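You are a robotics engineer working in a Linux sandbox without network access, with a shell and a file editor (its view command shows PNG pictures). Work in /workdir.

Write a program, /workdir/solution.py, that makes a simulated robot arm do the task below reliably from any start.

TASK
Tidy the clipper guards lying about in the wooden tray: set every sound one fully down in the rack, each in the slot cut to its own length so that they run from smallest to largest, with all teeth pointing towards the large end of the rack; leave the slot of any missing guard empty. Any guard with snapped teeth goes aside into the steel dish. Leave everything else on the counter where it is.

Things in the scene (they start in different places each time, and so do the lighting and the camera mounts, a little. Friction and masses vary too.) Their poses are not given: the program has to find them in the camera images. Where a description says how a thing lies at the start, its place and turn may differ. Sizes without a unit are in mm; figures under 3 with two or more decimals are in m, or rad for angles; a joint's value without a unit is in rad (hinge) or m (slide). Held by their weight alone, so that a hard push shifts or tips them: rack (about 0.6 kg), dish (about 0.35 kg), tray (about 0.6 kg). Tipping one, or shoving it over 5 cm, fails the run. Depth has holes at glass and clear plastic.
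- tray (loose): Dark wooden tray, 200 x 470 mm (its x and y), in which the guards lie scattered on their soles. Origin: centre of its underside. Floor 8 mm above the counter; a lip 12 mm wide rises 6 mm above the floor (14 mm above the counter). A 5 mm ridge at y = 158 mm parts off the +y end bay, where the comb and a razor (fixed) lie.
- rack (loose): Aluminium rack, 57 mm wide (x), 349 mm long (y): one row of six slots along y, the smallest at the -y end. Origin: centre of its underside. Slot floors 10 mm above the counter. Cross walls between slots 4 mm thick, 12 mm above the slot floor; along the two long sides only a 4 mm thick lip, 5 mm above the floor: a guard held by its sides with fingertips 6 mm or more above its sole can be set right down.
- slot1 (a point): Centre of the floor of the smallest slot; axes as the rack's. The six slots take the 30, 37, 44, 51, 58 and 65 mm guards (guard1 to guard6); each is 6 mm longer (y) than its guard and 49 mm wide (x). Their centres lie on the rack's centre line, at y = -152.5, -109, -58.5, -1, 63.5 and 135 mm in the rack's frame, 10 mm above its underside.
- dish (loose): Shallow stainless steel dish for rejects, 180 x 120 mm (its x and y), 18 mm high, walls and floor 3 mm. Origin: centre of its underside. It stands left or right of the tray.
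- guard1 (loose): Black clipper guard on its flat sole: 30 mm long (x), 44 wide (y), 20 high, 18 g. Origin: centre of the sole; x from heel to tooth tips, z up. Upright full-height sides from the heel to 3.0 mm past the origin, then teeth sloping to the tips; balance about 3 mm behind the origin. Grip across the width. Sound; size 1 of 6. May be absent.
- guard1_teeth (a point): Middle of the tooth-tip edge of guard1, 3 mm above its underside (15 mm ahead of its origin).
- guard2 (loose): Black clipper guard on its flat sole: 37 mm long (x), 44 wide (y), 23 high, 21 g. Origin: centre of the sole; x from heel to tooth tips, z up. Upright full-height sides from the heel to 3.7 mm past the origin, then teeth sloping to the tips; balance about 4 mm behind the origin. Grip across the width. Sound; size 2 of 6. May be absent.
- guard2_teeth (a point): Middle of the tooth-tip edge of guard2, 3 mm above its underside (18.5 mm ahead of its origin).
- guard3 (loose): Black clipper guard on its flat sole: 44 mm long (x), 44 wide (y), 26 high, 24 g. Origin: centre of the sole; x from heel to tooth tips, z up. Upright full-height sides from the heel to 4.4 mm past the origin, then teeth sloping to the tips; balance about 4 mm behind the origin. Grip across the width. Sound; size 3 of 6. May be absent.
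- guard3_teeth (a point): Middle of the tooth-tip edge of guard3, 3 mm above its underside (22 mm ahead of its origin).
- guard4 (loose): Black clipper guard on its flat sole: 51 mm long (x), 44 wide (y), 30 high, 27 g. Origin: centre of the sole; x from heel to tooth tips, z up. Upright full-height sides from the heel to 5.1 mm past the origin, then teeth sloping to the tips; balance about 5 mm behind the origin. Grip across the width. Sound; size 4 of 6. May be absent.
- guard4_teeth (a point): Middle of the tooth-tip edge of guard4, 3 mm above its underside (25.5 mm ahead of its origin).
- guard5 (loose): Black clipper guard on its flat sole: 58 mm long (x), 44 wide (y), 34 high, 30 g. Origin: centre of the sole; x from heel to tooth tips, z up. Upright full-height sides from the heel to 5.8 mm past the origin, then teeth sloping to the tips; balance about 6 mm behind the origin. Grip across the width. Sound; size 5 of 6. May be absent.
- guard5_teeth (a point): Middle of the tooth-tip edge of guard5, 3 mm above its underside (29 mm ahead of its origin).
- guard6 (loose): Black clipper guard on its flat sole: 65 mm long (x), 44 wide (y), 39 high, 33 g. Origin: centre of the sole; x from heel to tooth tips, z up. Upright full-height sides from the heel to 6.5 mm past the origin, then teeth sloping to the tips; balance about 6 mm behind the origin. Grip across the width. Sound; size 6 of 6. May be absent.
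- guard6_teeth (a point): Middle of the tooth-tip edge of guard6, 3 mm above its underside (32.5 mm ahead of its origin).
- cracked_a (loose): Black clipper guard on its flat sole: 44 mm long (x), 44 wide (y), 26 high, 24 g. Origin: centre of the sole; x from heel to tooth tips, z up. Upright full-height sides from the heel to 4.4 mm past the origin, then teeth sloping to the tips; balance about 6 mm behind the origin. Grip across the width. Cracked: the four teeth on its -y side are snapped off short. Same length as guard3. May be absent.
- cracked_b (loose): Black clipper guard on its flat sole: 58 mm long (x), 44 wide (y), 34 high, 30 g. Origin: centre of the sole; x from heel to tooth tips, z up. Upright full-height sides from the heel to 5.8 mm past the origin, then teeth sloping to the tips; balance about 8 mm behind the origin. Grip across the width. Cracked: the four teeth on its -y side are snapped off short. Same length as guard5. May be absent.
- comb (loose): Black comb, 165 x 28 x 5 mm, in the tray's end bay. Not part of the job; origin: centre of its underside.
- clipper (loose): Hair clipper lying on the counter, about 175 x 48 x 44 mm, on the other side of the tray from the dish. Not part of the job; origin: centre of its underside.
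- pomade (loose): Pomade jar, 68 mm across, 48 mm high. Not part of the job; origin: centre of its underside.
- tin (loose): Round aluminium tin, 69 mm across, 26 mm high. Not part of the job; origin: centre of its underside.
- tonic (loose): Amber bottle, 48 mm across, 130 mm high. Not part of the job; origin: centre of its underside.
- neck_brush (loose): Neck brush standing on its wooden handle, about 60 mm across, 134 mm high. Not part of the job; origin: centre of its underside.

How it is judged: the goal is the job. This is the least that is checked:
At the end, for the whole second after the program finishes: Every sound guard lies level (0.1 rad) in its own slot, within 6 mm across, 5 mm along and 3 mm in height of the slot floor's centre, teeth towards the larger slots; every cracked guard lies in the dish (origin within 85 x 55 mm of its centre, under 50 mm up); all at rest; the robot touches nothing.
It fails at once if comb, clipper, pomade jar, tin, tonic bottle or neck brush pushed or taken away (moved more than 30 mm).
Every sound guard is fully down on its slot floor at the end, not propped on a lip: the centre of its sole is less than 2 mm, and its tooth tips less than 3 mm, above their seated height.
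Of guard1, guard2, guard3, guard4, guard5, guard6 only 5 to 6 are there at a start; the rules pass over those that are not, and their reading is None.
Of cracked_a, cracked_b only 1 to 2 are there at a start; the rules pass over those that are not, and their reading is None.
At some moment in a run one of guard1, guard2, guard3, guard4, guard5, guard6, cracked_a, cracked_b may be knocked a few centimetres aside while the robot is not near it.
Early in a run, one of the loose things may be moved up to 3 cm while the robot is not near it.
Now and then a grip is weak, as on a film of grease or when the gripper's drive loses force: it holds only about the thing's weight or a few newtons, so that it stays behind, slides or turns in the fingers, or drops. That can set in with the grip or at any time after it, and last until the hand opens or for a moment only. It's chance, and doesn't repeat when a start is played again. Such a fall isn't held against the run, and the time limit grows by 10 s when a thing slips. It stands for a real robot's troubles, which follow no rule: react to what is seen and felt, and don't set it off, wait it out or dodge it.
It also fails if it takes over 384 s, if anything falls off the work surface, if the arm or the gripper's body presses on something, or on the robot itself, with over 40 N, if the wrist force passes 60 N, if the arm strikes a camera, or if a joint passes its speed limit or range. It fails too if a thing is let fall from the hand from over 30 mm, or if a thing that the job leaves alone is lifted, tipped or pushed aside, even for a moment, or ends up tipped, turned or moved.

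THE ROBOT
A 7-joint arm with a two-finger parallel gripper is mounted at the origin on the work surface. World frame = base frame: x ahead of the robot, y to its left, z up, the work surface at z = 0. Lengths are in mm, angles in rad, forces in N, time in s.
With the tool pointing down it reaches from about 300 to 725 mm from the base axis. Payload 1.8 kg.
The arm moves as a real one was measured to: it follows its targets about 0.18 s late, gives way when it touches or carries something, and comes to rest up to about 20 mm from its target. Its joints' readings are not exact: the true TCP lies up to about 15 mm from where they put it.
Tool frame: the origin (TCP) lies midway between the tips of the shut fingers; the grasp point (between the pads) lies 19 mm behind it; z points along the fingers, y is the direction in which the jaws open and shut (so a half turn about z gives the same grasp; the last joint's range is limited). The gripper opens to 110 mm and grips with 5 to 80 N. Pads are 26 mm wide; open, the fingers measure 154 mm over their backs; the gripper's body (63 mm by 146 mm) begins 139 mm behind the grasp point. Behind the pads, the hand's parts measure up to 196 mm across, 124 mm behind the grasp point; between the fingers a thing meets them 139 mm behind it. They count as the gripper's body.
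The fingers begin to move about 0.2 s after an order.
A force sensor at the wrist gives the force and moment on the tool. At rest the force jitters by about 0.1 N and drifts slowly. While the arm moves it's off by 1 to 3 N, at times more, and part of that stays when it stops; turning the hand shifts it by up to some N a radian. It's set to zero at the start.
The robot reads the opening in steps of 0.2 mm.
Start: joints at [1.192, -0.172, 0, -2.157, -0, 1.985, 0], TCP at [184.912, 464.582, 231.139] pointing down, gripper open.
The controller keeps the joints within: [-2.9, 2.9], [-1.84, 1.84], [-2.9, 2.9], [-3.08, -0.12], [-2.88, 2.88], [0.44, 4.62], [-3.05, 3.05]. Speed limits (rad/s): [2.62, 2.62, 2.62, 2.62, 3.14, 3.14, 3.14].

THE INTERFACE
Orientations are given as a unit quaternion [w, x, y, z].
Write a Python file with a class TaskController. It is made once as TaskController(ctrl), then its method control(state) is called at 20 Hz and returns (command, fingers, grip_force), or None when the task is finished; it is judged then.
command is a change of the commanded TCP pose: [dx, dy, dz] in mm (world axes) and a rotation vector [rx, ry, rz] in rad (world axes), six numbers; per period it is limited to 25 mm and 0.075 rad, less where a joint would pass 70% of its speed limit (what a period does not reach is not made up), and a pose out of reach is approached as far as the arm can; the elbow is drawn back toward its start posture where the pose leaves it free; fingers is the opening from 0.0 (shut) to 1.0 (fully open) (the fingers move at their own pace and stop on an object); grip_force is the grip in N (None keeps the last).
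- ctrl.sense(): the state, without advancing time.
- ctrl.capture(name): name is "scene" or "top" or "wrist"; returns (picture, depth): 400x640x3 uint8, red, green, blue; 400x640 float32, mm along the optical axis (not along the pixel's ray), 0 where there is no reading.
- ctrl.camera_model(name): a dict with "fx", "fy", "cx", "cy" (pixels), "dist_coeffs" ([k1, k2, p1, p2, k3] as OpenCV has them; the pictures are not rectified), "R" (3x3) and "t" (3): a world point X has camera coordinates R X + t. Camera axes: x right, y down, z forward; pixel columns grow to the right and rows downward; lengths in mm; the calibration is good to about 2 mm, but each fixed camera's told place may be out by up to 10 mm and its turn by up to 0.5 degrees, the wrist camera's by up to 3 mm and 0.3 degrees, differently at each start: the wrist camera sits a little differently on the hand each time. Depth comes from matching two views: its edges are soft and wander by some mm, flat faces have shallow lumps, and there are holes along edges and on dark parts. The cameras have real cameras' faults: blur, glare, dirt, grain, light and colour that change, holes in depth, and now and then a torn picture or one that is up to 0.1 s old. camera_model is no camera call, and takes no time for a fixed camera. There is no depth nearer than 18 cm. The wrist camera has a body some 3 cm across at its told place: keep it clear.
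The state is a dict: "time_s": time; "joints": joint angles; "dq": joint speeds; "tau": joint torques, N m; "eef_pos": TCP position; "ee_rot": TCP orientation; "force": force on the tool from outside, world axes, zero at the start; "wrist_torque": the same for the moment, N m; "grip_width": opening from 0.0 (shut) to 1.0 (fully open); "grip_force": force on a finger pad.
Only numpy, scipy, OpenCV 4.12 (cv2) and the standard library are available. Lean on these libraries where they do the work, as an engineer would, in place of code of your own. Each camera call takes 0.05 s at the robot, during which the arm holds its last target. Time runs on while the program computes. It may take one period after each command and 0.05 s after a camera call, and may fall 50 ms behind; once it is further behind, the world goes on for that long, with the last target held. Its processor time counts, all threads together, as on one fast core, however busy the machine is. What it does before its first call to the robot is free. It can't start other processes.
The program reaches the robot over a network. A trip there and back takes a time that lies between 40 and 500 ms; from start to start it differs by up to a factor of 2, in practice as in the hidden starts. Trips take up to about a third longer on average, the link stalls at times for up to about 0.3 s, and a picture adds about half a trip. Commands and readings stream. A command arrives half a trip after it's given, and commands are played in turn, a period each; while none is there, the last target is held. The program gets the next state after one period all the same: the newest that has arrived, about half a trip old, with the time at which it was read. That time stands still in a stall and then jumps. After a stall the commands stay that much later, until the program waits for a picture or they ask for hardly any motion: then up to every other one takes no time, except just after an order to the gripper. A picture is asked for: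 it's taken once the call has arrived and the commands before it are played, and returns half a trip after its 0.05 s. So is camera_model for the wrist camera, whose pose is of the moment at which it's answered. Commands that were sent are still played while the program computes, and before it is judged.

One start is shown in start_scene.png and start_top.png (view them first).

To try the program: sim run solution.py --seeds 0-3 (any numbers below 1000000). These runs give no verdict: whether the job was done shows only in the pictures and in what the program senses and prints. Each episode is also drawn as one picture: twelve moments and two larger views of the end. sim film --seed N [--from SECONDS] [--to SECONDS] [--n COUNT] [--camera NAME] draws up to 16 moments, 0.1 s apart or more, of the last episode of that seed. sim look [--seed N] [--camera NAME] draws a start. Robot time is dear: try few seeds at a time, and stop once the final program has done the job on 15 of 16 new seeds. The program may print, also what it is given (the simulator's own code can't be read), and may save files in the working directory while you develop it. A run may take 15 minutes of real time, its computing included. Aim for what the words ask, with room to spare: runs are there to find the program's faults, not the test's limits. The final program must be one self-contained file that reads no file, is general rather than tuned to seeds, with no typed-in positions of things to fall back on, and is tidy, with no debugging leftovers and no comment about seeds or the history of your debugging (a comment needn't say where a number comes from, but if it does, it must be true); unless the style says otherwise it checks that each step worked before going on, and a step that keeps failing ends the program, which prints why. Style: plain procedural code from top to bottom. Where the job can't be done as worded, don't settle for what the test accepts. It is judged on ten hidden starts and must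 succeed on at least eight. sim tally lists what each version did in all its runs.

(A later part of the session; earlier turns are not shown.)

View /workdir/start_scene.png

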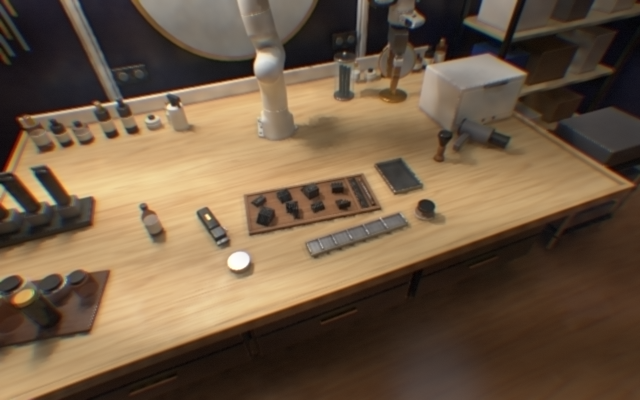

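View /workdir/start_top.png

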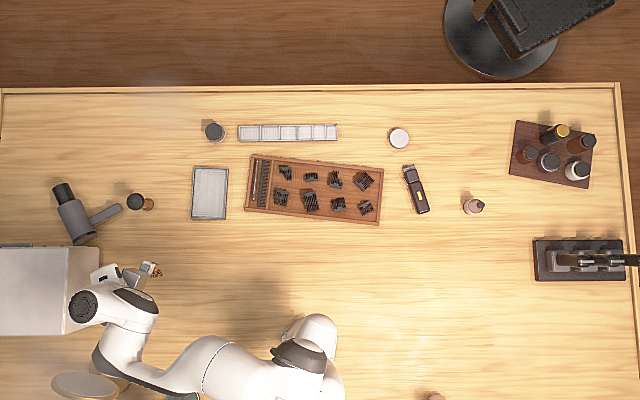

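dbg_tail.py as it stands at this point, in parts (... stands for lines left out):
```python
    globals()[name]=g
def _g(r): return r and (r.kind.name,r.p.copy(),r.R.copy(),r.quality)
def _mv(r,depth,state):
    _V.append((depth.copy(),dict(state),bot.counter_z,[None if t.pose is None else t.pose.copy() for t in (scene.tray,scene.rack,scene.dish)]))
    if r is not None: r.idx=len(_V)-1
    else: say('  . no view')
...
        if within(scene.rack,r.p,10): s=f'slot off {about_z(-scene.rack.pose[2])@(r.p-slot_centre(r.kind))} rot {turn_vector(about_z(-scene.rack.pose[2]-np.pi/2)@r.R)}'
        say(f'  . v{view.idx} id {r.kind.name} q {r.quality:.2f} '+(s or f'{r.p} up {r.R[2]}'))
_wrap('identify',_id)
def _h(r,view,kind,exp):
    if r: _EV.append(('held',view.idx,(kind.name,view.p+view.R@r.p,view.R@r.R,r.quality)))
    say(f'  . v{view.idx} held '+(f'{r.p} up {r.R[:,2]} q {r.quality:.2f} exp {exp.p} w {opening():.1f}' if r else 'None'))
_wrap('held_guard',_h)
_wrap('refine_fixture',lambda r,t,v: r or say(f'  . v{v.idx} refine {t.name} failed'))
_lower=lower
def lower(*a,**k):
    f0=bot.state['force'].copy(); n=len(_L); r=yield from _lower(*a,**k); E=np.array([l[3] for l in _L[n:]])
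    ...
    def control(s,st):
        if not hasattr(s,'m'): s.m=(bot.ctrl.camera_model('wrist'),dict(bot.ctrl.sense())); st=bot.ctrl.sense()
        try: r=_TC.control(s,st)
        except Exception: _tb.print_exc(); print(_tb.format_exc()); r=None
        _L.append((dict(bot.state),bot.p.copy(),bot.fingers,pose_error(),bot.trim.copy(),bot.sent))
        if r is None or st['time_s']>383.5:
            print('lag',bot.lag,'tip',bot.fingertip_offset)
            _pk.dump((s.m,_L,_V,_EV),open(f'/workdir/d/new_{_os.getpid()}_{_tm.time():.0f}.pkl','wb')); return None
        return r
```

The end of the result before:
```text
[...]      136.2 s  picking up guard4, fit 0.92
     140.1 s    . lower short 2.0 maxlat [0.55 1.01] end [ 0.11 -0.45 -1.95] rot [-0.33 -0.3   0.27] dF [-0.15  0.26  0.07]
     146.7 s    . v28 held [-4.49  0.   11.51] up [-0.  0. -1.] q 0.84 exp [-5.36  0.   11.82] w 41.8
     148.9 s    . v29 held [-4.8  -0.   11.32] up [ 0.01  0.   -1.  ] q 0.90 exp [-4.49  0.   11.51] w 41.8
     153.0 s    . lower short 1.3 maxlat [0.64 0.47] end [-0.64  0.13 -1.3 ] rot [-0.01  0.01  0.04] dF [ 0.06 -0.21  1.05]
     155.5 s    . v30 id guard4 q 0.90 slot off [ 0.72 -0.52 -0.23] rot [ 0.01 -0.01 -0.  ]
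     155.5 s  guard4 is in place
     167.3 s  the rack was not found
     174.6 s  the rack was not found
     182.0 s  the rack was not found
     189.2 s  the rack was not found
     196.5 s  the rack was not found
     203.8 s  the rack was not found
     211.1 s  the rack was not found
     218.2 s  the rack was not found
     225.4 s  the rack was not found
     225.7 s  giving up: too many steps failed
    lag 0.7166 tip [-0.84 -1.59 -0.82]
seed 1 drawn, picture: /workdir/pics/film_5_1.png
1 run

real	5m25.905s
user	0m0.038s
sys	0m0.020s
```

View /workdir/pics/film_5_1.png

```bash
cd /workdir; ls -la d; sim film --seed 1 --from 44 --to 53 --n 12 --camera wrist
```

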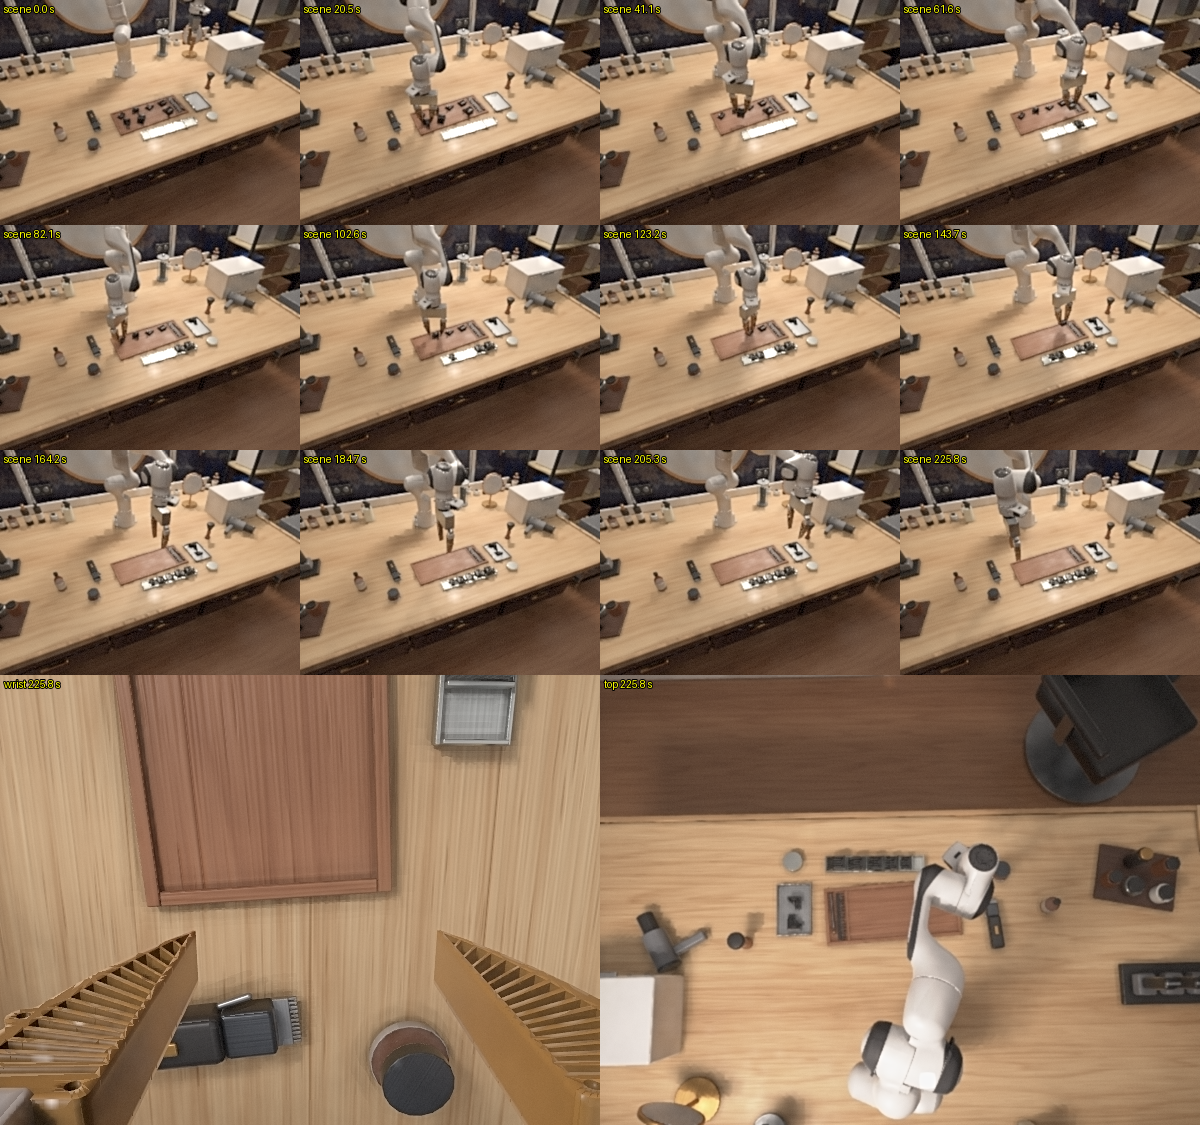

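```text
total 176384
drwxr-xr-x 2 agent agent     4096 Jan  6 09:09 .
drwxr-xr-x 4 agent agent     4096 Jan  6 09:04 ..
-rw-r--r-- 1 agent agent 27530447 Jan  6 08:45 e2_2.pkl
-rw-r--r-- 1 agent agent 27529804 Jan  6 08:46 e2_3.pkl
-rw-r--r-- 1 agent agent 27530447 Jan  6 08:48 e2_6.pkl
-rw-r--r-- 1 agent agent 30877759 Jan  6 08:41 ex1.pkl
-rw-r--r-- 1 agent agent     2694 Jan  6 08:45 ex2_2.txt
-rw-r--r-- 1 agent agent     2651 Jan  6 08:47 ex2_3.txt
-rw-r--r-- 1 agent agent     2691 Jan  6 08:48 ex2_6.txt
-rw-r--r-- 1 agent agent 67108864 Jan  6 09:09 r1.pkl
-rw-r--r-- 1 agent agent     5856 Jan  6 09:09 r1.txt
picture: /workdir/pics/part_0_1.png
```

```bash
cd /workdir; rm d/r1.pkl; python3 - <<'E'
from ed import Ed
e=Ed()
e.r("DISH_SPOTS = {44: 22.0, 58: -44.0}               # x in the dish, by the cracked guard's length\n","")
e.r("""CARRY_Z = 60.0                                   # a carried guard's underside
HOVER_Z = 72.0                                   # the fingertips, looking at a guard
""","""CARRY_MARGIN, HOVER_MARGIN = 11.0, 23.0          # of a carried guard and of the empty fingers, over all guards
PICK_LEAN, MAX_PITCH, MAX_ROLL = 0.45, 0.95, 0.7  # of the hand, from pointing down
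""")
e.r("MAX_SETBACKS = 8\nTIME_LIMIT = 384.0\n","MAX_ROUNDS, MAX_GRIPS = 10, 5                    # surveys in all; grips of one guard in a round\n")
e.r('''class GiveUp(Exception):
    """The job cannot go on."""


''',"")
e.r("# ================================================================ geometry\n","# ================================================================ geometry\n\nUP = np.array([0.0, 0, 1])\n\n")
e.r('''def to_local(''','''def unit(vector):
    return vector / max(np.linalg.norm(vector), 1e-9)


def to_local(''')
e.r("""    normal = np.array([height - 2 - tip, 0, half - knee])
    normal /= np.linalg.norm(normal)
""","""    normal = unit(np.array([height - 2 - tip, 0, half - knee]))
""")
e.r("""    return Record(name=name, half=half, heights=heights, floor=floor, angles=angles, pose=None)""","""    return Record(name=name, half=half, heights=heights, angles=angles, pose=None)""")
e.r("def fixture(name, size, floor, raised, angles):","def fixture(name, size, rim, patches, angles):")
e.r("raised: (x0, x1, y0, y1, z)","patches: (x0, x1, y0, y1, z)")
e.r("half[1], floor)] + raised","half[1], rim)] + patches")
e.r("cv2.MORPH_CLOSE ^ 1","cv2.MORPH_OPEN")
e.r("# A closing bridges the gaps between the teeth, as the guards' models do.","# Opening the depth picture bridges the gaps between the teeth, as the guards' models do.")
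e.r("    bot.fingertip_readings, bot.f","    bot.ray_lengths = np.linalg.norm(bot.rays, axis=2)\n    bot.fingertip_readings, bot.f")
e.r('''def fit_counter(points, valid):
    """The counter's slope and its height at x = y = 0, from the flat patches in view, or None."""''','''def fit_counter(points, valid, expected):
    """The counter's slope and its level below the TCP, from the flat patches in view, or None."""''')
e.r("""    spacing = 8 * np.abs(np.median(grid[..., 2][share > 0.8]) + TOOL - 125) / bot.focal if (share > 0.8).any() else 0
    labels, count = ndimage.label((share > 0.8) & (step_size < 1.2 + 0.2 * spacing))
""","""    labels = ndimage.label((share > 0.8) & (step_size < 1.8 + abs(expected) / 250))[0]
""")
e.r("if -25 < patch[:, 2].mean() + bot.read_z - bot.counter_z < 25]","if abs(patch[:, 2].mean() - expected) < 25]")
e.r("np.abs(levels - height + bot.read_z - bot.counter_z)","np.abs(levels - height - expected)")
e.r("""    bot.read_z = p[2]
    counter = fit_counter(cv2.transform(in_tool, R), seen & clear)""","""    counter = fit_counter(cv2.transform(in_tool, R), seen & clear, bot.counter_z - p[2])""")
e.r('''    known = (~np.isnan(heights)).astype(np.float32)
    h = cv2.GaussianBlur(np.clip(np.nan_to_num(heights), -10, 24), (0, 0), 0.8)
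''','''    known = ~np.isnan(heights)
    if thing.pose is not None:
        known &= ~ndimage.binary_dilation(ndimage.binary_opening(heights > WALL_TOP, np.ones((3, 3))), iterations=2)
    known = known.astype(np.float32)
    h = cv2.GaussianBlur(np.clip(np.nan_to_num(heights), -10, 24) * known, (0, 0), 0.8)
''')
e.r("np.arange(-9, 10, 3)), 0.3","np.arange(-9, 10, 3)), 0.25")
e.r("- floor < 22:","- floor < 40:")
e.r("(wide.points[:, 2] < 90)","(wide.points[:, 2] < min(view.p[2] - 8, 100))")
e.r("""        guard = polish(guard, FREE)
    return guard""","""        guard = polish(guard, FREE)
    guard.top = top
    return guard""")
e.r("return bool(within(scene.dish, guard.p, -12)) and guard.p[2] < 42","return bool(within(scene.dish, guard.p, -12)) and corners(guard)[:, 2].min() < DISH_FLOOR + 6")
e.r('''def slot_centre(kind):''','''def corners(guard):
    return guard.p + guard.kind.corners @ guard.R.T


def slot_centre(kind):''')
e.f("held_guard",'''
def held_guard(view, expected):
    """The held guard in the tool frame, or None. The pads leave it free only to slide and pitch."""
    kind, p, R = expected.kind, view.p + view.R @ expected.p, view.R @ expected.R
    sample = sample_rays(view, p + R @ kind.middle, 55, 4500)
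    freedom = np.array([np.r_[view.R[:, 0], 0, 0, 0], np.r_[view.R[:, 2], 0, 0, 0], np.r_[0, 0, 0, view.R[:, 1]]])
    guard = fit_guard(kind, p, R, sample, freedom, 2, 90)
    if guard.quality < GOOD_FIT:
        for pitch in np.linspace(-1.6, 1.6, 9):
            for slide in (0, 9):
                swing = turn(pitch * view.R[:, 1])
                pivot = view.p - 5 * view.R[:, 2]
                start = pivot + swing @ (p + slide * view.R[:, 2] - pivot)
                other = fit_guard(kind, start, swing @ R, sample, freedom, 4, 60)
                guard = other if other.score > guard.score else guard
        guard = fit_guard(kind, guard.p, guard.R, sample, freedom, 1.5, 90)
    if guard.quality < FAIR_FIT or guard.score < 80:
        return None
    return Record(kind=kind, p=view.R.T @ (guard.p - view.p), R=view.R.T @ guard.R, quality=guard.quality)
''')
e.r('''def survey():
    """Look over the arm's reach, or over the things once they are known. Returns the guards."""''','''def survey(whole_reach):
    """Look over the arm's reach, or just over tray, rack and dish, and list the guards."""''')
e.r("    if scene.surveyed:\n        corners = np","    if not whole_reach:\n        outline = np")
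e.r("corners.min(0), corners.max(0)","outline.min(0), outline.max(0)")
e.r("""    for thing in things:
        thing.pose = search_fixture(thing, heights)
        refine_fixture(thing, max(views, key=lambda view: visibility(view, thing.pose[:2])))
    scene.surveyed = True
    return take_stock(views, heights)""","""    for thing in things:
        thing.pose = search_fixture(thing, heights)
        refine_fixture(thing, max(views, key=lambda view: visibility(view, thing.pose[:2])))
    scene.guards = take_stock(views, heights)
    say("seen: " + ", ".join(guard.kind.name + (" (in place)" if guard.home else "") for guard in scene.guards))""")
i=e.t.index("# ================================================================ picking up")
e.t=e.t[:i]+'''# ================================================================ picking up

def highest_top():
    """The height of the tallest guard that is, or may come to be, in the way."""
    return max([RACK_FLOOR + SIZES[-1][1]] + [guard.top for guard in scene.guards])


def as_goal(p, R):
    """A pose of the hand as place, yaw and lean."""
    yaw = reachable_yaw(heading(R[:, 1]) + np.pi / 2, p)
    return p, yaw, turn_vector(R @ pointing_down(yaw).T)


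def in_reach(p, R):
    wrist = p - TOOL * R[:, 2]
    radius = np.hypot(*wrist[:2])
    return radius > 330 and np.hypot(radius - LINKS[6][0], wrist[2] - LINKS[0][1]) < 690


def righting(R, up):
    """The turn that stands a guard on its sole; one on its back goes over its heel."""
    towards = R[:, 2] + 0.4 * R[:, 0] * (R[:, 2] @ up < -0.85)
    return unit(np.cross(towards, up)) * np.arccos(np.clip(R[:, 2] @ up, -1, 1))


def fingertips(width):
    """The four corners of the fingertips in the tool frame."""
    return np.array([(x, y, 0) for x in (-PAD_HALF, PAD_HALF) for y in (-width / 2, width / 2)])


def grips(guard):
    """Ways to grip a guard as (TCP, tool axes, width), the best first."""
    kind, R = guard.kind, guard.R

    def hand(across, pitch=0.0):
        down = unit(across * across[2] - UP)
        return turn(pitch * across) @ np.c_[np.cross(across, down), across, down]

    def plunge(through, R_hand, z):
        return through + R_hand[:, 2] * (z - through[2]) / R_hand[2, 2]

    if abs(R[2, 1]) > 0.75:
        heel = guard.p + R @ [PAD_HALF - kind.length / 2, 0, kind.height / 2]
        return [(plunge(heel, hand(R[:, 2]), heel[2] + 6), hand(R[:, 2]), kind.height)]
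    found = []
    pitch = -righting(R, UP) @ R[:, 1]
    for limit in (PICK_LEAN, PICK_LEAN / 2, 0):
        R_hand = hand(R[:, 1], np.clip(pitch, -limit, limit))
        if in_reach(guard.p, R_hand):
            break
    along = max(-kind.length / (2 if kind.cracked else 10), PAD_HALF - kind.length / 2)
    lowest = floor_at(guard.p) + 7 - (fingertips(WIDTH + 18) @ R_hand.T)[:, 2].min()
    for shift, lift in ((0, 0), (0, 4), (-7, 2), (7, 2), (0, 7)):
        if abs(pitch) < 0.7:
            p = guard.p + R @ [along + shift, 0, TIP_ABOVE_SOLE + lift]
        else:
            p = plunge(guard.middle + shift * R_hand[:, 0], R_hand, guard.middle[2] - 5 + lift)
        found.append((plunge(p, R_hand, max(p[2], lowest)), R_hand, WIDTH))
    if R[2, 2] > 0.995:
        found.append((guard.p + R @ [0, 9 * kind.cracked, 2.0], hand(R[:, 0]), kind.length))
    return found


def easiest_way_round(guard, p, R):
    """Of the two ways round to take a grip, the one that needs the least turning of the hand."""
    def cost(R):
        yaw = as_goal(p, R)[1]
        final = yaw if guard.kind.cracked else yaw + scene.rack.pose[2] + np.pi / 2 - heading(guard.R[:, 0])
        return abs(yaw - bot.yaw) + abs(reachable_yaw(final, p) - yaw) / 2 + 100 * (abs(yaw - heading(p)) > YAW_RANGE)

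    return min((R, R @ about_z(np.pi)), key=cost)


def finger_room(points, p, R, width, gap):
    """How far the nearest thing is from the backs of the fingers, opened to gap round a guard."""
    x, y, z = ((points - p) @ R).T
    beside = (np.abs(x) < PAD_HALF + 2) & (np.abs(y) > width / 2 + 4) & (z < 1.0) & (z > -45)
    room = np.sort(np.abs(y[beside]) - gap / 2 - 2 - FINGER_TAPER * np.maximum(-z[beside], 0))
    return room[12] if len(room) > 12 else np.inf


def choose_grip(guard, view):
    """The best grip that leaves room for the fingers, or else the roomiest."""
    points = view.points[::2, ::2][view.valid[::2, ::2]]
    points = points[(np.linalg.norm(points[:, :2] - guard.middle[:2], axis=1) < 90) & (points[:, 2] > floor_at(guard.p) + 3)]
    options = [Record(p=p, R=R, width=width, gap=width + play, room=finger_room(points, p, R, width, width + play))
               for p, R, width in grips(guard) for play in (18, 12, 7)]
    grip = next((option for option in options if option.room > 1.5), max(options, key=lambda option: option.room))
    grip.R = easiest_way_round(guard, grip.p, grip.R)
    return grip


def inspect(guard):
    """Look at a guard from where the hand will take it, and update it. Returns the grip, or None if it is in place."""
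    bot.fingers = FULL_OPEN
    p, R, _ = grips(guard)[0]
    R = easiest_way_round(guard, p, R)
    for attempt in range(4):
        yield from rise(highest_top() + HOVER_MARGIN - 1)
        yield from move([*p[:2], highest_top() + HOVER_MARGIN], as_goal(p, R)[1], np.zeros(3))
        yield from wait(0.6)
        view = yield from look()
        seen = identify(view, guard.middle)
        if seen is None or seen.quality < FAIR_FIT:
            continue
        if within(scene.rack, seen.p, 10):
            refine_fixture(scene.rack, view)
        vars(guard).update(vars(seen), home=is_home(seen))
        if guard.home:
            return None
        grip = choose_grip(guard, view)
        p, R = grip.p, grip.R
        well_seen = np.linalg.norm(p[:2] - bot.p[:2]) < 15 and abs(as_goal(p, R)[1] - bot.yaw) < 0.3
        if (well_seen and guard.quality > GOOD_FIT) or (attempt >= 2 and (guard.quality > GOOD_FIT or floor_at(p) > 0)):
            return grip
    raise Setback(f"what looked like {guard.kind.name} cannot be made out from close by")


def pick_up(guard, grip):
    """Take the grip and lift the guard clear of the others."""
    say(f"picking up {guard.kind.name}")
    p, yaw, lean = as_goal(grip.p, grip.R)
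    bot.fingers = grip.gap
    tip_drop = -(fingertips(grip.gap) @ grip.R.T)[:, 2].min()
    yield from move(p + grip.R[:, 2] * (guard.top + 6 + tip_drop - p[2]) / grip.R[2, 2], yaw, lean, speed=100)
    yield from settle(1.5)
    if (yield from lower(p - [0, 0, 0.7], 32, 7)) > 4.5:
        raise Setback(f"the fingers met something on the way down to {guard.kind.name}")
    hand_p = bot.p - pose_error()[:3]
    yield from set_fingers(0)
    if not -6 < opening() - grip.width < 3:
        raise Setback(f"the fingers closed to {opening():.0f} mm on {guard.kind.name}")
    bot.grip = opening()
    in_hand = grip.R.T @ (guard.p - hand_p)
    in_hand[1] = grip.R[:, 1] @ (guard.p - grip.p)
    bot.held = Record(kind=guard.kind, p=in_hand, R=grip.R.T @ guard.R)
    guard.top = 0.0
    yield from rise(highest_top() + CARRY_MARGIN - underside(grip.R), speed=110)
    yield from wait(0.15)
    check_grip()


# ================================================================ putting down

def lost():
    return opening() < bot.grip - 6


def check_grip():
    if lost():
        raise Setback(f"{bot.held.kind.name} slipped out of the fingers")


def underside(R):
    """The height over the TCP of the lowest point of the held guard and the fingertips, with tool axes R."""
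    return (np.vstack([corners(bot.held), fingertips(bot.grip + 16) + [0, 0, 1]]) @ R[2]).min()


def hold_over(xy, z, R):
    """The goal, with tool axes R, that holds the guard's middle over xy and its underside at z."""
    middle = R @ (bot.held.p + bot.held.R @ bot.held.kind.middle)
    return as_goal(np.r_[xy[:2] - middle[:2], z - underside(R)], R)


def hold_over_slot(z):
    """The goal that holds the guard level over its slot, teeth to the large end, its sole at z."""
    R = about_z(scene.rack.pose[2] + np.pi / 2) @ bot.held.R.T
    return as_goal(np.r_[slot_centre(bot.held.kind)[:2], z] - R @ bot.held.p, R)


def fit_for_rack():
    """Whether the guard is held so that the fingertips will clear the rack's lips and walls."""
    held = bot.held
    tips = (fingertips(WIDTH) - held.p) @ held.R
    over_wall = np.abs(tips[:, 0]) > held.kind.length / 2 + 1.5
    return held.R[2, 2] < -0.97 and abs(held.R[1, 1]) > 0.98 and (tips[:, 2] > np.where(over_wall, 13, 6.5)).all()


def measure_hold():
    """Take a view, and update from it how the guard lies in the hand."""
    for _ in range(3):
        view = yield from look()
        check_grip()
        held = held_guard(view, bot.held)
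        if held is not None:
            bot.held = held
            return view
    raise Setback(f"{bot.held.kind.name} cannot be made out in the fingers")


def carry_over(thing, goal_at):
    """Carry the guard to goal_at(carrying height), and find the thing from there. Returns the view."""
    for _ in range(3):
        yield from move(*goal_at(highest_top() + CARRY_MARGIN), speed=260, stop=lost)
        check_grip()
        yield from wait(0.6)
        view = yield from measure_hold()
        if refine_fixture(thing, view):
            return view
        say(f"the {thing.name} is not where it was")
        yield from rise(190)
        yield from wait(0.6)
        view = yield from look()
        thing.pose = search_fixture(thing, height_map([view]))
        refine_fixture(thing, view)
    raise Setback(f"the {thing.name} cannot be made out under the hand")


def free_spot(thing, spots, enough, guard):
    """The first of these spots in the thing that is far enough from the other guards, or else the farthest."""
    spots = to_world(thing.pose, np.array(spots, float))
    room = np.full(len(spots), enough)
    for other in scene.guards:
        if other is not guard:
            room = np.minimum(room, np.linalg.norm(spots - other.middle[:2], axis=1))
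    return spots[room.argmax()]


def let_go():
    """Open the fingers a little and draw them back."""
    yield from set_fingers(max(bot.fingers, opening() + 16) if bot.fingers == 0 else bot.fingers)
    bot.held = None
    if np.linalg.norm(bot.lean) > 0.15:
        yield from move(bot.p + 45 * turn(bot.lean) @ UP, speed=80)
    yield from rise(highest_top() + HOVER_MARGIN, speed=110)
    bot.fingers = FULL_OPEN


def slot_is_blocked(view, kind):
    local = to_local(scene.rack.pose, view.points[view.valid & (np.abs(view.points[..., 2] - 39) < 13)])
    return (np.abs(local - [0, SLOT_Y[kind.size]]) < [WIDTH / 2, kind.length / 2]).all(1).sum() > 250


def put_in_rack():
    """Set the held guard down in its slot. Returns False, still holding it, if it is held amiss."""
    kind = bot.held.kind
    if not fit_for_rack():
        return False
    view = yield from carry_over(scene.rack, hold_over_slot)
    if not fit_for_rack():
        return False
    if slot_is_blocked(view, kind):
        raise Setback(f"something lies in the slot of {kind.name}")
    for _ in range(3):
        yield from move(*hold_over_slot(WALL_TOP + 7), speed=60)
        yield from settle(1.5, patience=1.0)
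        refine_fixture(scene.rack, (yield from measure_hold()))
        if not fit_for_rack():
            return False
        yield from move(*hold_over_slot(WALL_TOP + 5), speed=30)
        yield from settle(0.8)
        short = yield from lower(hold_over_slot(RACK_FLOOR - 1.5)[0], 22, 5)
        check_grip()
        if short < 4:
            yield from let_go()
            return True
        say(f"{kind.name} stopped {short - 1.5:.1f} mm above its slot's floor")
    raise Setback(f"{kind.name} does not go down into its slot")


def put_in_dish(guard):
    def goal_at(z):
        spot = free_spot(scene.dish, [(x, 0) for x in range(-44, 45, 4)], 66.0, guard)
        return hold_over(spot, z, pointing_down(scene.dish.pose[2]))

    yield from carry_over(scene.dish, goal_at)
    yield from move(*goal_at(26), speed=80)
    yield from wait(0.4)
    if (yield from lower(goal_at(DISH_FLOOR - 1.5)[0], 28, 5)) > 12:
        raise Setback(f"{guard.kind.name} met something on the way into the dish")
    yield from let_go()


def put_on_tray(guard):
    """Set the held guard down on a free part of the tray, turned as far upright as the hand can lean."""
    say(f"setting {bot.held.kind.name} down on the tray for a new grip")
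    held = bot.held
    spots = sorted(((x, y) for x in (-35, 0, 35) for y in range(-165, 91, 15)), key=lambda spot: np.hypot(*spot))
    spot = free_spot(scene.tray, spots, 100.0, guard)
    swing = righting(held.R, -UP)
    limit = MAX_PITCH if abs(swing[1]) > abs(swing[0]) else MAX_ROLL
    swing *= min(1, limit / max(np.linalg.norm(swing), 1e-9))

    def awkwardness(yaw):
        """The hand is to lean across the arm's direction, and over the tray's middle."""
        leaning = -(pointing_down(yaw) @ turn(swing))[:2, 2]
        return (8 * abs(leaning @ unit(spot)) - leaning @ (scene.tray.pose[:2] - spot) / 100
                + 0.1 * abs(yaw - bot.yaw))

    yaw = min(heading(spot) + np.arange(-4, 5) * np.pi / 8, key=awkwardness)
    R, carry_z = pointing_down(yaw) @ turn(swing), highest_top() + CARRY_MARGIN
    yield from rise(carry_z - underside(turn(bot.lean) @ pointing_down(bot.yaw)), speed=110)
    yield from move(*hold_over(spot, carry_z + 4, pointing_down(yaw)), speed=260)
    yield from move(*hold_over(spot, carry_z, R), speed=100)
    yield from move(*hold_over(spot, TRAY_FLOOR + 22, R), speed=80)
    yield from settle(3.0, patience=1.0)
    yield from lower(hold_over(spot, TRAY_FLOOR - 1, R)[0], 22, 4)
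    guard.p, guard.R = bot.p + R @ held.p, about_z(heading((R @ held.R)[:, 1]) - np.pi / 2)
    guard.middle, guard.top = np.r_[spot, 20.0], (bot.p + corners(held) @ R.T)[:, 2].max()
    yield from let_go()


def check_placed(guard):
    """Look at the guard that was just let go."""
    yield from wait(0.6)
    view = yield from look()
    refine_fixture(scene.dish if guard.kind.cracked else scene.rack, view)
    seen = identify(view, bot.p)
    if seen is None or seen.quality < FAIR_FIT or not is_home(seen):
        raise Setback(f"{guard.kind.name} does not lie as it should")
    vars(guard).update(vars(seen), home=True)
    scene.put_away.add(seen.kind.name)
    say(f"{seen.kind.name} is in place")


def back_off():
    """After a setback, put down whatever is still held and get clear."""
    yield from wait(0.3)
    if bot.held is not None and opening() > 12:
        yield from put_on_tray(Record())
    else:
        yield from let_go()


# ================================================================ the job

def tidy():
    """Put away the guards that are not in place, from the rack outwards. Returns whether any was moved."""
    waiting = sorted((guard for guard in scene.guards if not guard.home),
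                     key=lambda guard: abs(to_local(scene.rack.pose, guard.p)[0]))
    moved, passed_over = False, 0
    while waiting:
        guard = waiting.pop(0)
        for _ in range(MAX_GRIPS):
            grip = yield from inspect(guard)
            if grip is None:
                break
            if grip.room < 0 and passed_over < len(waiting):
                say(f"{guard.kind.name} is hemmed in and has to wait")
                waiting.append(guard)
                passed_over += 1
                break
            moved, passed_over = True, 0
            yield from pick_up(guard, grip)
            if guard.kind.cracked:
                yield from put_in_dish(guard)
            elif not (yield from put_in_rack()):
                yield from put_on_tray(guard)
                continue
            yield from check_placed(guard)
            break
        else:
            raise Setback(f"{guard.kind.name} cannot be set on its sole")
    return moved


def all_accounted_for():
    kinds = [guard.kind for guard in scene.guards]
    cracked = sum(kind.cracked for kind in kinds)
    return cracked >= 1 and len(kinds) - cracked >= 5 and len(kinds) >= max(len(scene.put_away), scene.first_count)


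def job():
    make_fixtures()
    scene.guards, scene.put_away, scene.first_count = [], set(), 0
    p, R = read_pose(bot.state)
    bot.p, bot.yaw, bot.lean = p, heading(R[:, 0]), np.zeros(3)
    bot.sent = bot.aimed = p, R
    bot.trim, bot.sliding, bot.last_reading = np.zeros(6), np.zeros(7), -1.0
    bot.levelled, bot.levelling, bot.counter_z = False, np.eye(3), 0.0
    bot.fingers, bot.held = FULL_OPEN, None
    start_camera()

    whole_reach = True
    for _ in range(MAX_ROUNDS):
        try:
            yield from survey(whole_reach)
            scene.first_count = scene.first_count or len(scene.guards)
            was_whole, whole_reach = whole_reach, False
            if (yield from tidy()):
                continue
            if all_accounted_for():
                say("done: every guard is in place")
                return
            if was_whole:
                say("stopping: all guards in sight are in place, but there seem to be too few")
                return
            whole_reach = True
        except Setback as setback:
            say(setback)
            yield from back_off()
    say("stopping: too many steps have failed")


class TaskController:
    def __init__(self, ctrl):
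        bot.ctrl = ctrl
        self.commands = job()

    def control(self, state):
        bot.state = state
        return next(self.commands, None)
'''
e.f("lower",'''
def lower(p, speed, force_limit):
    """Go down to p, stopping on a force. Returns how far above p the hand came to rest."""
    unloaded = bot.state["force"][2]
    track = TRACK_LEVEL if np.linalg.norm(p[:2] - bot.p[:2]) < 2 else TRACK_NONE

    def pressed():
        return bot.state["force"][2] - unloaded > force_limit

    yield from move(p, speed=speed, track=track, stop=pressed)
    for _ in range(round(bot.lag / PERIOD)):
        if pressed():
            break
        yield from step(track)
    reached = bot.p[2] - pose_error()[2]
    if pressed():
        bot.p = np.r_[bot.p[:2], max(bot.p[2], reached - 1)]
    return reached - p[2]
''')
e.r("max(bot.fingers, opening() + 16) if bot.fingers == 0 else bot.fingers","bot.fingers or opening() + 16")
e.w()
t=open('dbg_tail.py').read()
t=t.replace("_V.append((depth.copy(),","_V.append((np.rint(np.clip(depth,0,3000)*20).astype(np.uint16),").replace("def _h(r,view,kind,exp):","def _h(r,view,exp):\n    kind=exp.kind")
t=t.replace("_pk.dump((s.m,_L,_V,_EV),open(f'/workdir/d/new_{_os.getpid()}_{_tm.time():.0f}.pkl','wb')); return None","n=f'/workdir/d/new_{_os.getpid()}_{_tm.time_ns()}.pkl'; print('DUMP',n); _pk.dump((s.m,_L,_V[:105],_EV),open(n,'wb')); return None")
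t=t.replace("except Exception: _tb.print_exc(); print","except Exception: print")
t=t.replace("_lower=lower","_wrap('choose_grip',lambda r,g,v: (r.room<5 or r.gap-r.width<18 or r.R[2,2]>-.999) and say(f'  . grip room {r.room:.1f} gap {r.gap} w {r.width} z {r.R[:,2]} in guard {g.R.T@(r.p-g.p)}'))\n_lower=lower")
open('dbg_tail.py','w').write(t)
E
cat > run.sh <<'E'
#!/bin/bash
# usage: run.sh seeds ; EXTRA=file appends a test hook
cat solution.py dbg_tail.py $EXTRA > dbg.py
sim run dbg.py --seeds $1 > d/last.txt 2>&1
python3 - <<'P'
import re,os
t=open('d/last.txt').read()
for b in re.split(r'(?m)^(?=seed \d+:)',t):
    m=re.match(r'seed (\d+)',b)
    if not m: print(b); continue
    open(f'd/r{m[1]}.txt','w').write(b); d=re.search(r'DUMP (\S+)',b)
    if d: os.rename(d[1],f'd/r{m[1]}.pkl')
P
E
time ./run.sh 2-5; grep -v " \. \|picking\|is in place$" d/last.txt; grep "slot off\|refine\|no view\|grip room" d/last.txt | cut -c1-110
```

```text

seed 2: ran (283.82 s, 12.72 s of it while the program computed)
  peaks (forces smoothed over 0.04 s; joint_speed as a share of its limit): {'wrist_N': 11.44, 'joint_speed': 0.7}
  printed:
      12.3 s  seen: guard5, guard1, guard4, guard3, cracked_a, guard2
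     144.4 s  guard1 does not lie as it should
     157.3 s  seen: cracked_a (in place), guard2, guard3, guard4 (in place), guard5 (in place)
     181.0 s  guard3 does not lie as it should
     193.1 s  seen: cracked_a (in place), guard2, guard2 (in place), guard3 (in place), guard4 (in place), guard5 (in place)
     203.8 s  the fingers met something on the way down to guard2
     217.8 s  seen: guard3, guard2, guard3 (in place), guard4 (in place), guard5 (in place)
     239.8 s  seen: cracked_a (in place), guard2, guard2, guard4 (in place), guard3 (in place), guard5 (in place)
     257.6 s  the fingers met something on the way down to guard2
     272.0 s  seen: cracked_a (in place), guard2, guard2 (in place), guard4 (in place), guard3 (in place), guard5 (in place)
    lag 0.8333999999999999 tip [-2.01  1.25 -0.07]
    DUMP /workdir/d/new_12431_1799227127010321604.pkl
seed 3: ran (232.77 s, 5.94 s of it while the program computed)
  peaks (forces smoothed over 0.04 s; joint_speed as a share of its limit): {'wrist_N': 2.15, 'joint_speed': 0.49}
  printed:
      11.9 s  seen: guard1, cracked_a, guard6, guard5, guard4, guard3, cracked_b
     168.3 s  the dish was not found
     176.2 s  the dish was not found
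     183.9 s  the dish was not found
     191.7 s  the dish was not found
     199.4 s  the dish was not found
     207.1 s  the dish was not found
     214.8 s  the dish was not found
     222.7 s  the dish was not found
     230.6 s  the dish was not found
     231.1 s  stopping: too many steps have failed
    lag 0.75 tip [ 0.56  0.54 -2.34]
    DUMP /workdir/d/new_12434_1799227061261308002.pkl
seed 4: stopped at 384.01 s: out of time (384.01 s, 12.05 s of it while the program computed)
  peaks (forces smoothed over 0.04 s; joint_speed as a share of its limit): {'wrist_N': 3.94, 'joint_speed': 0.54}
  printed:
      12.9 s  seen: guard4, guard3, cracked_a, cracked_b, guard6, guard5, guard2
     112.4 s  cracked_b does not lie as it should
     126.1 s  seen: guard4, guard1, guard3, cracked_b (in place), cracked_a, guard2 (in place), guard5 (in place), guard6 (in place)
     195.4 s  guard1 does not lie as it should
     208.3 s  the dish was not found
     218.9 s  the dish was not found
     229.4 s  the dish was not found
     239.9 s  the dish was not found
     250.4 s  seen: guard4, cracked_b (in place), cracked_a (in place), guard2, guard2, guard3 (in place), guard5 (in place), guard6 (in place)
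     263.9 s  setting guard2 down on the tray for a new grip
     285.0 s  setting guard1 down on the tray for a new grip
     311.4 s  setting guard1 down on the tray for a new grip
     383.2 s  seen: cracked_b (in place), cracked_a (in place), guard2, guard2 (in place), guard3 (in place), guard4, guard5, guard6
seed 5: ran (190.15 s, 5.07 s of it while the program computed)
  peaks (forces smoothed over 0.04 s; joint_speed as a share of its limit): {'wrist_N': 2.26, 'joint_speed': 0.51}
  printed:
      11.4 s  seen: guard5, guard6, guard2, guard3, guard1, guard4, cracked_a
     181.6 s  seen: cracked_a (in place), guard1 (in place), guard2 (in place), guard3 (in place), guard4 (in place), guard5, guard6
    lag 0.7250000000000001 tip [2.45 1.2  1.11]
    DUMP /workdir/d/new_12436_1799227009531115477.pkl
seed 2 drawn, picture: /workdir/pics/film_9_2.png
seed 3 drawn, picture: /workdir/pics/film_9_3.png
seed 4 drawn, picture: /workdir/pics/film_9_4.png
seed 5 drawn, picture: /workdir/pics/film_9_5.png
4 run
      35.9 s    . v8 id guard2 q 0.87 slot off [ 0.2  -0.07 -0.2 ] rot [-0.   -0.02  0.  ]
      77.0 s    . v15 id guard3 q 0.94 slot off [-0.4   0.66 -0.33] rot [ 0. -0.  0.]
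      98.8 s    . v19 id guard4 q 0.91 slot off [ 0.63 -0.37 -0.06] rot [ 0.   -0.   -0.01]
     122.3 s    . v23 id guard5 q 0.95 slot off [-0.73  0.82 -0.54] rot [ 0.01  0.01 -0.  ]
     144.4 s    . v27 id guard2 q 0.77 slot off [  0.06 -39.39  13.49] rot [-3.   -0.05  0.89]
     157.3 s    . v29 refine rack failed
     157.3 s    . v30 id guard2 q 0.65 slot off [-18.41  -8.84  -4.06] rot [-0.36 -0.29  1.37]
     157.3 s    . v30 refine rack failed
     157.3 s    . v30 id guard2 q 0.94 slot off [-7.04 -2.28 -0.37] rot [ 0.02  0.   -0.01]
     157.3 s    . v29 id guard3 q 0.95 slot off [-4.76  0.13 -0.62] rot [ 0.02 -0.03  0.03]
     157.3 s    . v29 refine rack failed
     157.3 s    . v29 id guard4 q 0.95 slot off [-3.92 -0.2  -1.08] rot [ 0.02 -0.02  0.01]
     157.3 s    . v29 refine rack failed
     157.3 s    . v28 id guard5 q 0.95 slot off [-1.71  1.08 -0.93] rot [ 0.02 -0.01  0.01]
     162.6 s    . v33 id guard3 q 0.93 slot off [-2.79 -0.76 -0.23] rot [ 0.   -0.01 -0.03]
     181.0 s    . v36 id guard3 q 0.95 slot off [ 1.   10.27 -0.3 ] rot [ 0.02 -0.   -0.  ]
     193.1 s    . v38 refine rack failed
     193.1 s    . v39 id guard2 q 0.49 slot off [-16.14 -29.06  -3.5 ] rot [ 0.05 -0.2   1.51]
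     193.1 s    . v39 refine rack failed
     193.1 s    . v38 id guard2 q 0.95 slot off [-3.69  1.09 -0.68] rot [ 0.03 -0.05  0.03]
     193.1 s    . v38 refine rack failed
     193.1 s    . v38 id guard3 q 0.94 slot off [-2.77  0.54 -0.73] rot [ 0.01 -0.03  0.04]
     193.1 s    . v38 refine rack failed
     193.1 s    . v38 id guard4 q 0.96 slot off [-4.3   0.19 -0.74] rot [0.02 0.01 0.  ]
     193.1 s    . v38 refine rack failed
     193.1 s    . v37 id guard5 q 0.95 slot off [-1.57 -0.17 -0.88] rot [ 0.03 -0.02 -0.  ]
     198.1 s    . v42 id guard2 q 0.68 slot off [  0.34 -35.09  12.02] rot [-1.95 -1.95  0.54]
     198.1 s    . grip room -3.1 gap 51.0 w 44.0 z [ 0.4  -0.47 -0.79] in guard [ 16.18   0.   -17.71]
     217.8 s    . v44 refine rack failed
     217.8 s    . v45 id guard2 q 0.80 slot off [-11.62  -5.99  -1.81] rot [0.34 0.18 1.55]
     217.8 s    . v45 refine rack failed
     217.8 s    . v45 id guard2 q 0.94 slot off [-1.8  -4.22 -0.39] rot [0.01 0.02 0.06]
     217.8 s    . v44 id guard3 q 0.94 slot off [ 0.07  0.34 -0.63] rot [ 0.03 -0.03  0.05]
     217.8 s    . v44 refine rack failed
     217.8 s    . v44 id guard4 q 0.96 slot off [-2.52  0.25 -0.71] rot [ 0.02 -0.01  0.03]
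     217.8 s    . v44 refine rack failed
     217.8 s    . v43 id guard5 q 0.95 slot off [-1.37  1.97 -0.96] rot [ 0.02 -0.02  0.02]
     222.8 s    . v48 id guard2 q 0.91 slot off [-1.8  -2.06 -0.63] rot [-0.02 -0.01  0.01]
     222.8 s    . v48 refine rack failed
     239.8 s    . v52 refine rack failed
     239.8 s    . v51 id guard2 q 0.67 slot off [-13.77 -26.43  -3.77] rot [ 0.07 -0.21  1.55]
     239.8 s    . v51 refine rack failed
     239.8 s    . v51 id guard2 q 0.86 slot off [ -3.45 -15.98  -1.05] rot [-0.35  0.   -3.1 ]
     239.8 s    . v51 refine rack failed
     239.8 s    . v52 id guard4 q 0.95 slot off [-2.76  0.46 -1.32] rot [ 0.05 -0.03  0.01]
     239.8 s    . v52 refine rack failed
     239.8 s    . v52 id guard3 q 0.92 slot off [-0.89  0.28 -1.15] rot [ 0.03 -0.04  0.03]
     239.8 s    . v52 refine rack failed
     239.8 s    . v52 id guard5 q 0.95 slot off [-1.55  1.68 -1.47] rot [ 0.02 -0.02  0.02]
     239.8 s    . v52 refine rack failed
     245.4 s    . v55 id guard2 q 0.93 slot off [-1.    2.02 -0.72] rot [ 0.02 -0.02  0.02]
     248.7 s    . v56 id guard3 q 0.42 slot off [  7.01 -56.26  -5.01] rot [ 0.12 -0.51 -1.48]
     250.7 s    . v57 id guard3 q 0.42 slot off [  6.83 -58.39  -5.32] rot [ 0.13 -0.48 -1.52]
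     252.5 s    . v58 id guard2 q 0.55 slot off [ -0.4  -34.61  10.97] rot [-2.53 -1.22  0.69]
     252.5 s    . v58 refine rack failed
     252.5 s    . grip room -4.6 gap 51.0 w 44.0 z [-0.12 -0.44 -0.89] in guard [-13.09   0.    -8.77]
     272.0 s    . v60 refine rack failed
     272.0 s    . v61 id guard2 q 0.53 slot off [-14.52 -32.45  -2.82] rot [ 0.03 -0.14  1.56]
     272.0 s    . v61 refine rack failed
     272.0 s    . v60 id guard2 q 0.94 slot off [ 0.16 -2.26 -0.75] rot [ 0.   -0.03  0.02]
     272.0 s    . v60 refine rack failed
     272.0 s    . v60 id guard4 q 0.95 slot off [-3.01  0.25 -0.79] rot [ 0.04 -0.    0.01]
     272.0 s    . v60 refine rack failed
     272.0 s    . v60 id guard3 q 0.94 slot off [-1.45  0.11 -0.72] rot [ 0.03 -0.03  0.02]
     272.0 s    . v60 refine rack failed
     272.0 s    . v59 id guard5 q 0.96 slot off [ 0.3   1.6  -0.78] rot [ 0.02 -0.02 -0.01]
     276.9 s    . v64 id guard3 q 0.38 slot off [  3.99 -63.62  -4.34] rot [ 0.03 -0.58 -1.46]
     278.8 s    . v65 id guard2 q 0.93 slot off [-1.14 -4.66 -0.65] rot [-0.   -0.   -0.01]
     278.8 s    . v65 refine rack failed
     282.0 s    . v66 id guard2 q 0.92 slot off [-0.69 -6.27 -0.72] rot [ 0.01  0.01 -0.  ]
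      55.6 s    . v11 id guard3 q 0.92 slot off [ 0.67  0.   -0.39] rot [-0.01  0.    0.01]
      75.8 s    . v15 id guard4 q 0.88 slot off [ 0.86 -0.32 -0.07] rot [ 0.   -0.01  0.  ]
      96.3 s    . v19 id guard5 q 0.95 slot off [-0.69  0.24 -0.59] rot [0.01 0.01 0.02]
     117.8 s    . v23 id guard6 q 0.91 slot off [ 0.32 -0.53 -0.12] rot [ 0.01 -0.01  0.  ]
     139.3 s    . v27 id guard1 q 0.93 slot off [-1.02  0.5  -0.55] rot [ 0.01 -0.04 -0.  ]
     168.3 s    . v33 refine rack failed
     176.2 s    . v36 refine rack failed
     183.9 s    . v41 refine rack failed
     191.7 s    . v44 refine rack failed
     199.4 s    . v49 refine rack failed
     207.1 s    . v52 refine rack failed
     214.8 s    . v57 refine rack failed
     222.7 s    . v60 refine rack failed
     230.6 s    . v65 refine rack failed
      38.8 s    . v8 id guard2 q 0.85 slot off [-0.27 -0.08 -0.28] rot [-0.01 -0.03 -0.  ]
      60.7 s    . v12 id guard5 q 0.93 slot off [-0.32  0.39 -0.98] rot [0.01 0.02 0.02]
      84.8 s    . v16 id guard6 q 0.89 slot off [ 0.48 -0.69 -0.46] rot [0.   0.01 0.01]
     126.1 s    . v25 id guard2 q 0.91 slot off [-5.22 -1.53 -1.45] rot [ 0.04 -0.04  0.04]
     126.1 s    . v24 id guard5 q 0.94 slot off [ 3.56  2.88 -1.05] rot [ 0.02 -0.   -0.  ]
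     126.1 s    . v23 id guard6 q 0.94 slot off [ 1.05  3.13 -1.17] rot [ 0.03 -0.   -0.  ]
     126.1 s    . v23 refine rack failed
     171.9 s    . v33 id guard3 q 0.94 slot off [-0.93  0.17 -0.86] rot [ 0.03  0.02 -0.  ]
     195.4 s    . v37 id guard2 q 0.77 slot off [ -0.04 -38.41  13.45] rot [ 3.02  0.04 -0.84]
     250.4 s    . v59 id guard2 q 0.78 slot off [ -2.59 -39.95  -3.85] rot [ 0.01 -0.29 -0.01]
     250.4 s    . v59 refine rack failed
     250.4 s    . v59 id guard2 q 0.93 slot off [-4.72  0.62 -1.21] rot [ 0.03 -0.03  0.05]
     250.4 s    . v59 refine rack failed
     250.4 s    . v59 id guard3 q 0.93 slot off [-4.27 -0.2  -0.89] rot [ 0.05 -0.    0.  ]
     250.4 s    . v59 refine rack failed
     250.4 s    . v60 id guard5 q 0.94 slot off [-1.01  0.49 -0.87] rot [ 0.03 -0.01  0.01]
     250.4 s    . v61 id guard6 q 0.93 slot off [ 0.51  3.35 -1.37] rot [ 0.03  0.   -0.  ]
     250.4 s    . v61 refine rack failed
     255.2 s    . v63 id guard2 q 0.73 slot off [ -0.44 -37.76  13.4 ] rot [-3.02 -0.02  0.81]
     255.2 s    . grip room inf gap 62.0 w 44.0 z [ 0.    0.44 -0.9 ] in guard [-9.92  0.    6.14]
     276.1 s    . grip room inf gap 62.0 w 44.0 z [-0.12 -0.42 -0.9 ] in guard [-5.62 -0.    8.4 ]
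     340.3 s    . v72 id guard1 q 0.91 slot off [ 0.87  0.97 -0.82] rot [ 0.01 -0.01 -0.01]
     342.8 s    . v73 id guard2 q 0.89 slot off [-0.01  0.51 -0.62] rot [ 0.03 -0.01  0.01]
     368.7 s    . v77 id guard4 q 0.92 slot off [ 0.48  0.07 -0.17] rot [ 0.   -0.01  0.01]
     383.2 s    . v80 refine rack failed
     383.2 s    . v81 id guard2 q 0.53 slot off [ -7.69 -20.93  -2.42] rot [-0.03 -0.25  1.61]
     383.2 s    . v81 refine rack failed
     383.2 s    . v81 id guard2 q 0.90 slot off [-1.58  2.42 -1.23] rot [ 0.04 -0.04  0.08]
     383.2 s    . v81 refine rack failed
     383.2 s    . v81 id guard3 q 0.94 slot off [-3.67  1.4  -1.03] rot [ 0.02 -0.01  0.07]
     383.2 s    . v81 refine rack failed
     383.2 s    . v80 id guard4 q 0.93 slot off [-2.54  6.9  -1.37] rot [ 0.03 -0.04  0.02]
     383.2 s    . v80 refine rack failed
     383.2 s    . v80 id guard5 q 0.93 slot off [-5.97  5.3  -1.05] rot [ 0.02 -0.01  0.07]
     383.2 s    . v80 refine rack failed
     383.2 s    . v79 id guard6 q 0.93 slot off [-6.65  5.97 -1.29] rot [ 0.01 -0.    0.03]
     383.2 s    . v79 refine rack failed
      34.7 s    . v8 id guard4 q 0.88 slot off [ 0.45 -0.12 -0.48] rot [0.02 0.01 0.01]
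      79.1 s    . v16 id guard1 q 0.92 slot off [ 1.51  0.99 -0.45] rot [ 0.01 -0.03 -0.01]
     104.0 s    . v20 id guard3 q 0.92 slot off [-0.19  1.8  -0.46] rot [ 0.01 -0.    0.01]
     124.9 s    . v24 id guard2 q 0.88 slot off [-0.13  1.17 -0.09] rot [ 0.01 -0.01 -0.01]
     145.3 s    . v28 id guard5 q 0.94 slot off [-0.3  -0.41 -0.72] rot [ 0.    0.01 -0.01]
     168.3 s    . v33 id guard6 q 0.91 slot off [-0.07 -0.18 -0.31] rot [0.03 0.01 0.01]
     181.6 s    . v36 refine rack failed
     181.6 s    . v37 id guard1 q 0.92 slot off [ 2.23  0.06 -1.01] rot [ 0.02 -0.03  0.06]
     181.6 s    . v37 refine rack failed
     181.6 s    . v36 id guard2 q 0.94 slot off [ 0.73  3.06 -0.76] rot [ 0.01 -0.03  0.08]
     181.6 s    . v36 refine rack failed
     181.6 s    . v36 id guard3 q 0.94 slot off [-2.21  2.94 -1.19] rot [ 0.04 -0.02  0.12]
     181.6 s    . v36 refine rack failed
     181.6 s    . v36 id guard4 q 0.95 slot off [-4.04  1.31 -0.76] rot [ 0.02 -0.01  0.06]
     181.6 s    . v36 refine rack failed
     181.6 s    . v35 id guard5 q 0.94 slot off [-5.58  0.8  -1.28] rot [0.03 0.02 0.05]
     181.6 s    . v35 refine rack failed
     181.6 s    . v35 id guard6 q 0.93 slot off [-9.26  1.78 -0.89] rot [ 0.02 -0.01  0.07]
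     181.6 s    . v35 refine rack failed
     186.6 s    . v39 id guard5 q 0.93 slot off [-3.66 -0.3  -0.6 ] rot [-0.    0.02  0.05]
     188.5 s    . v40 id guard6 q 0.93 slot off [-0.67  1.77 -0.52] rot [0.01 0.01 0.01]

real	8m15.460s
user	0m0.080s
sys	0m0.012s
```

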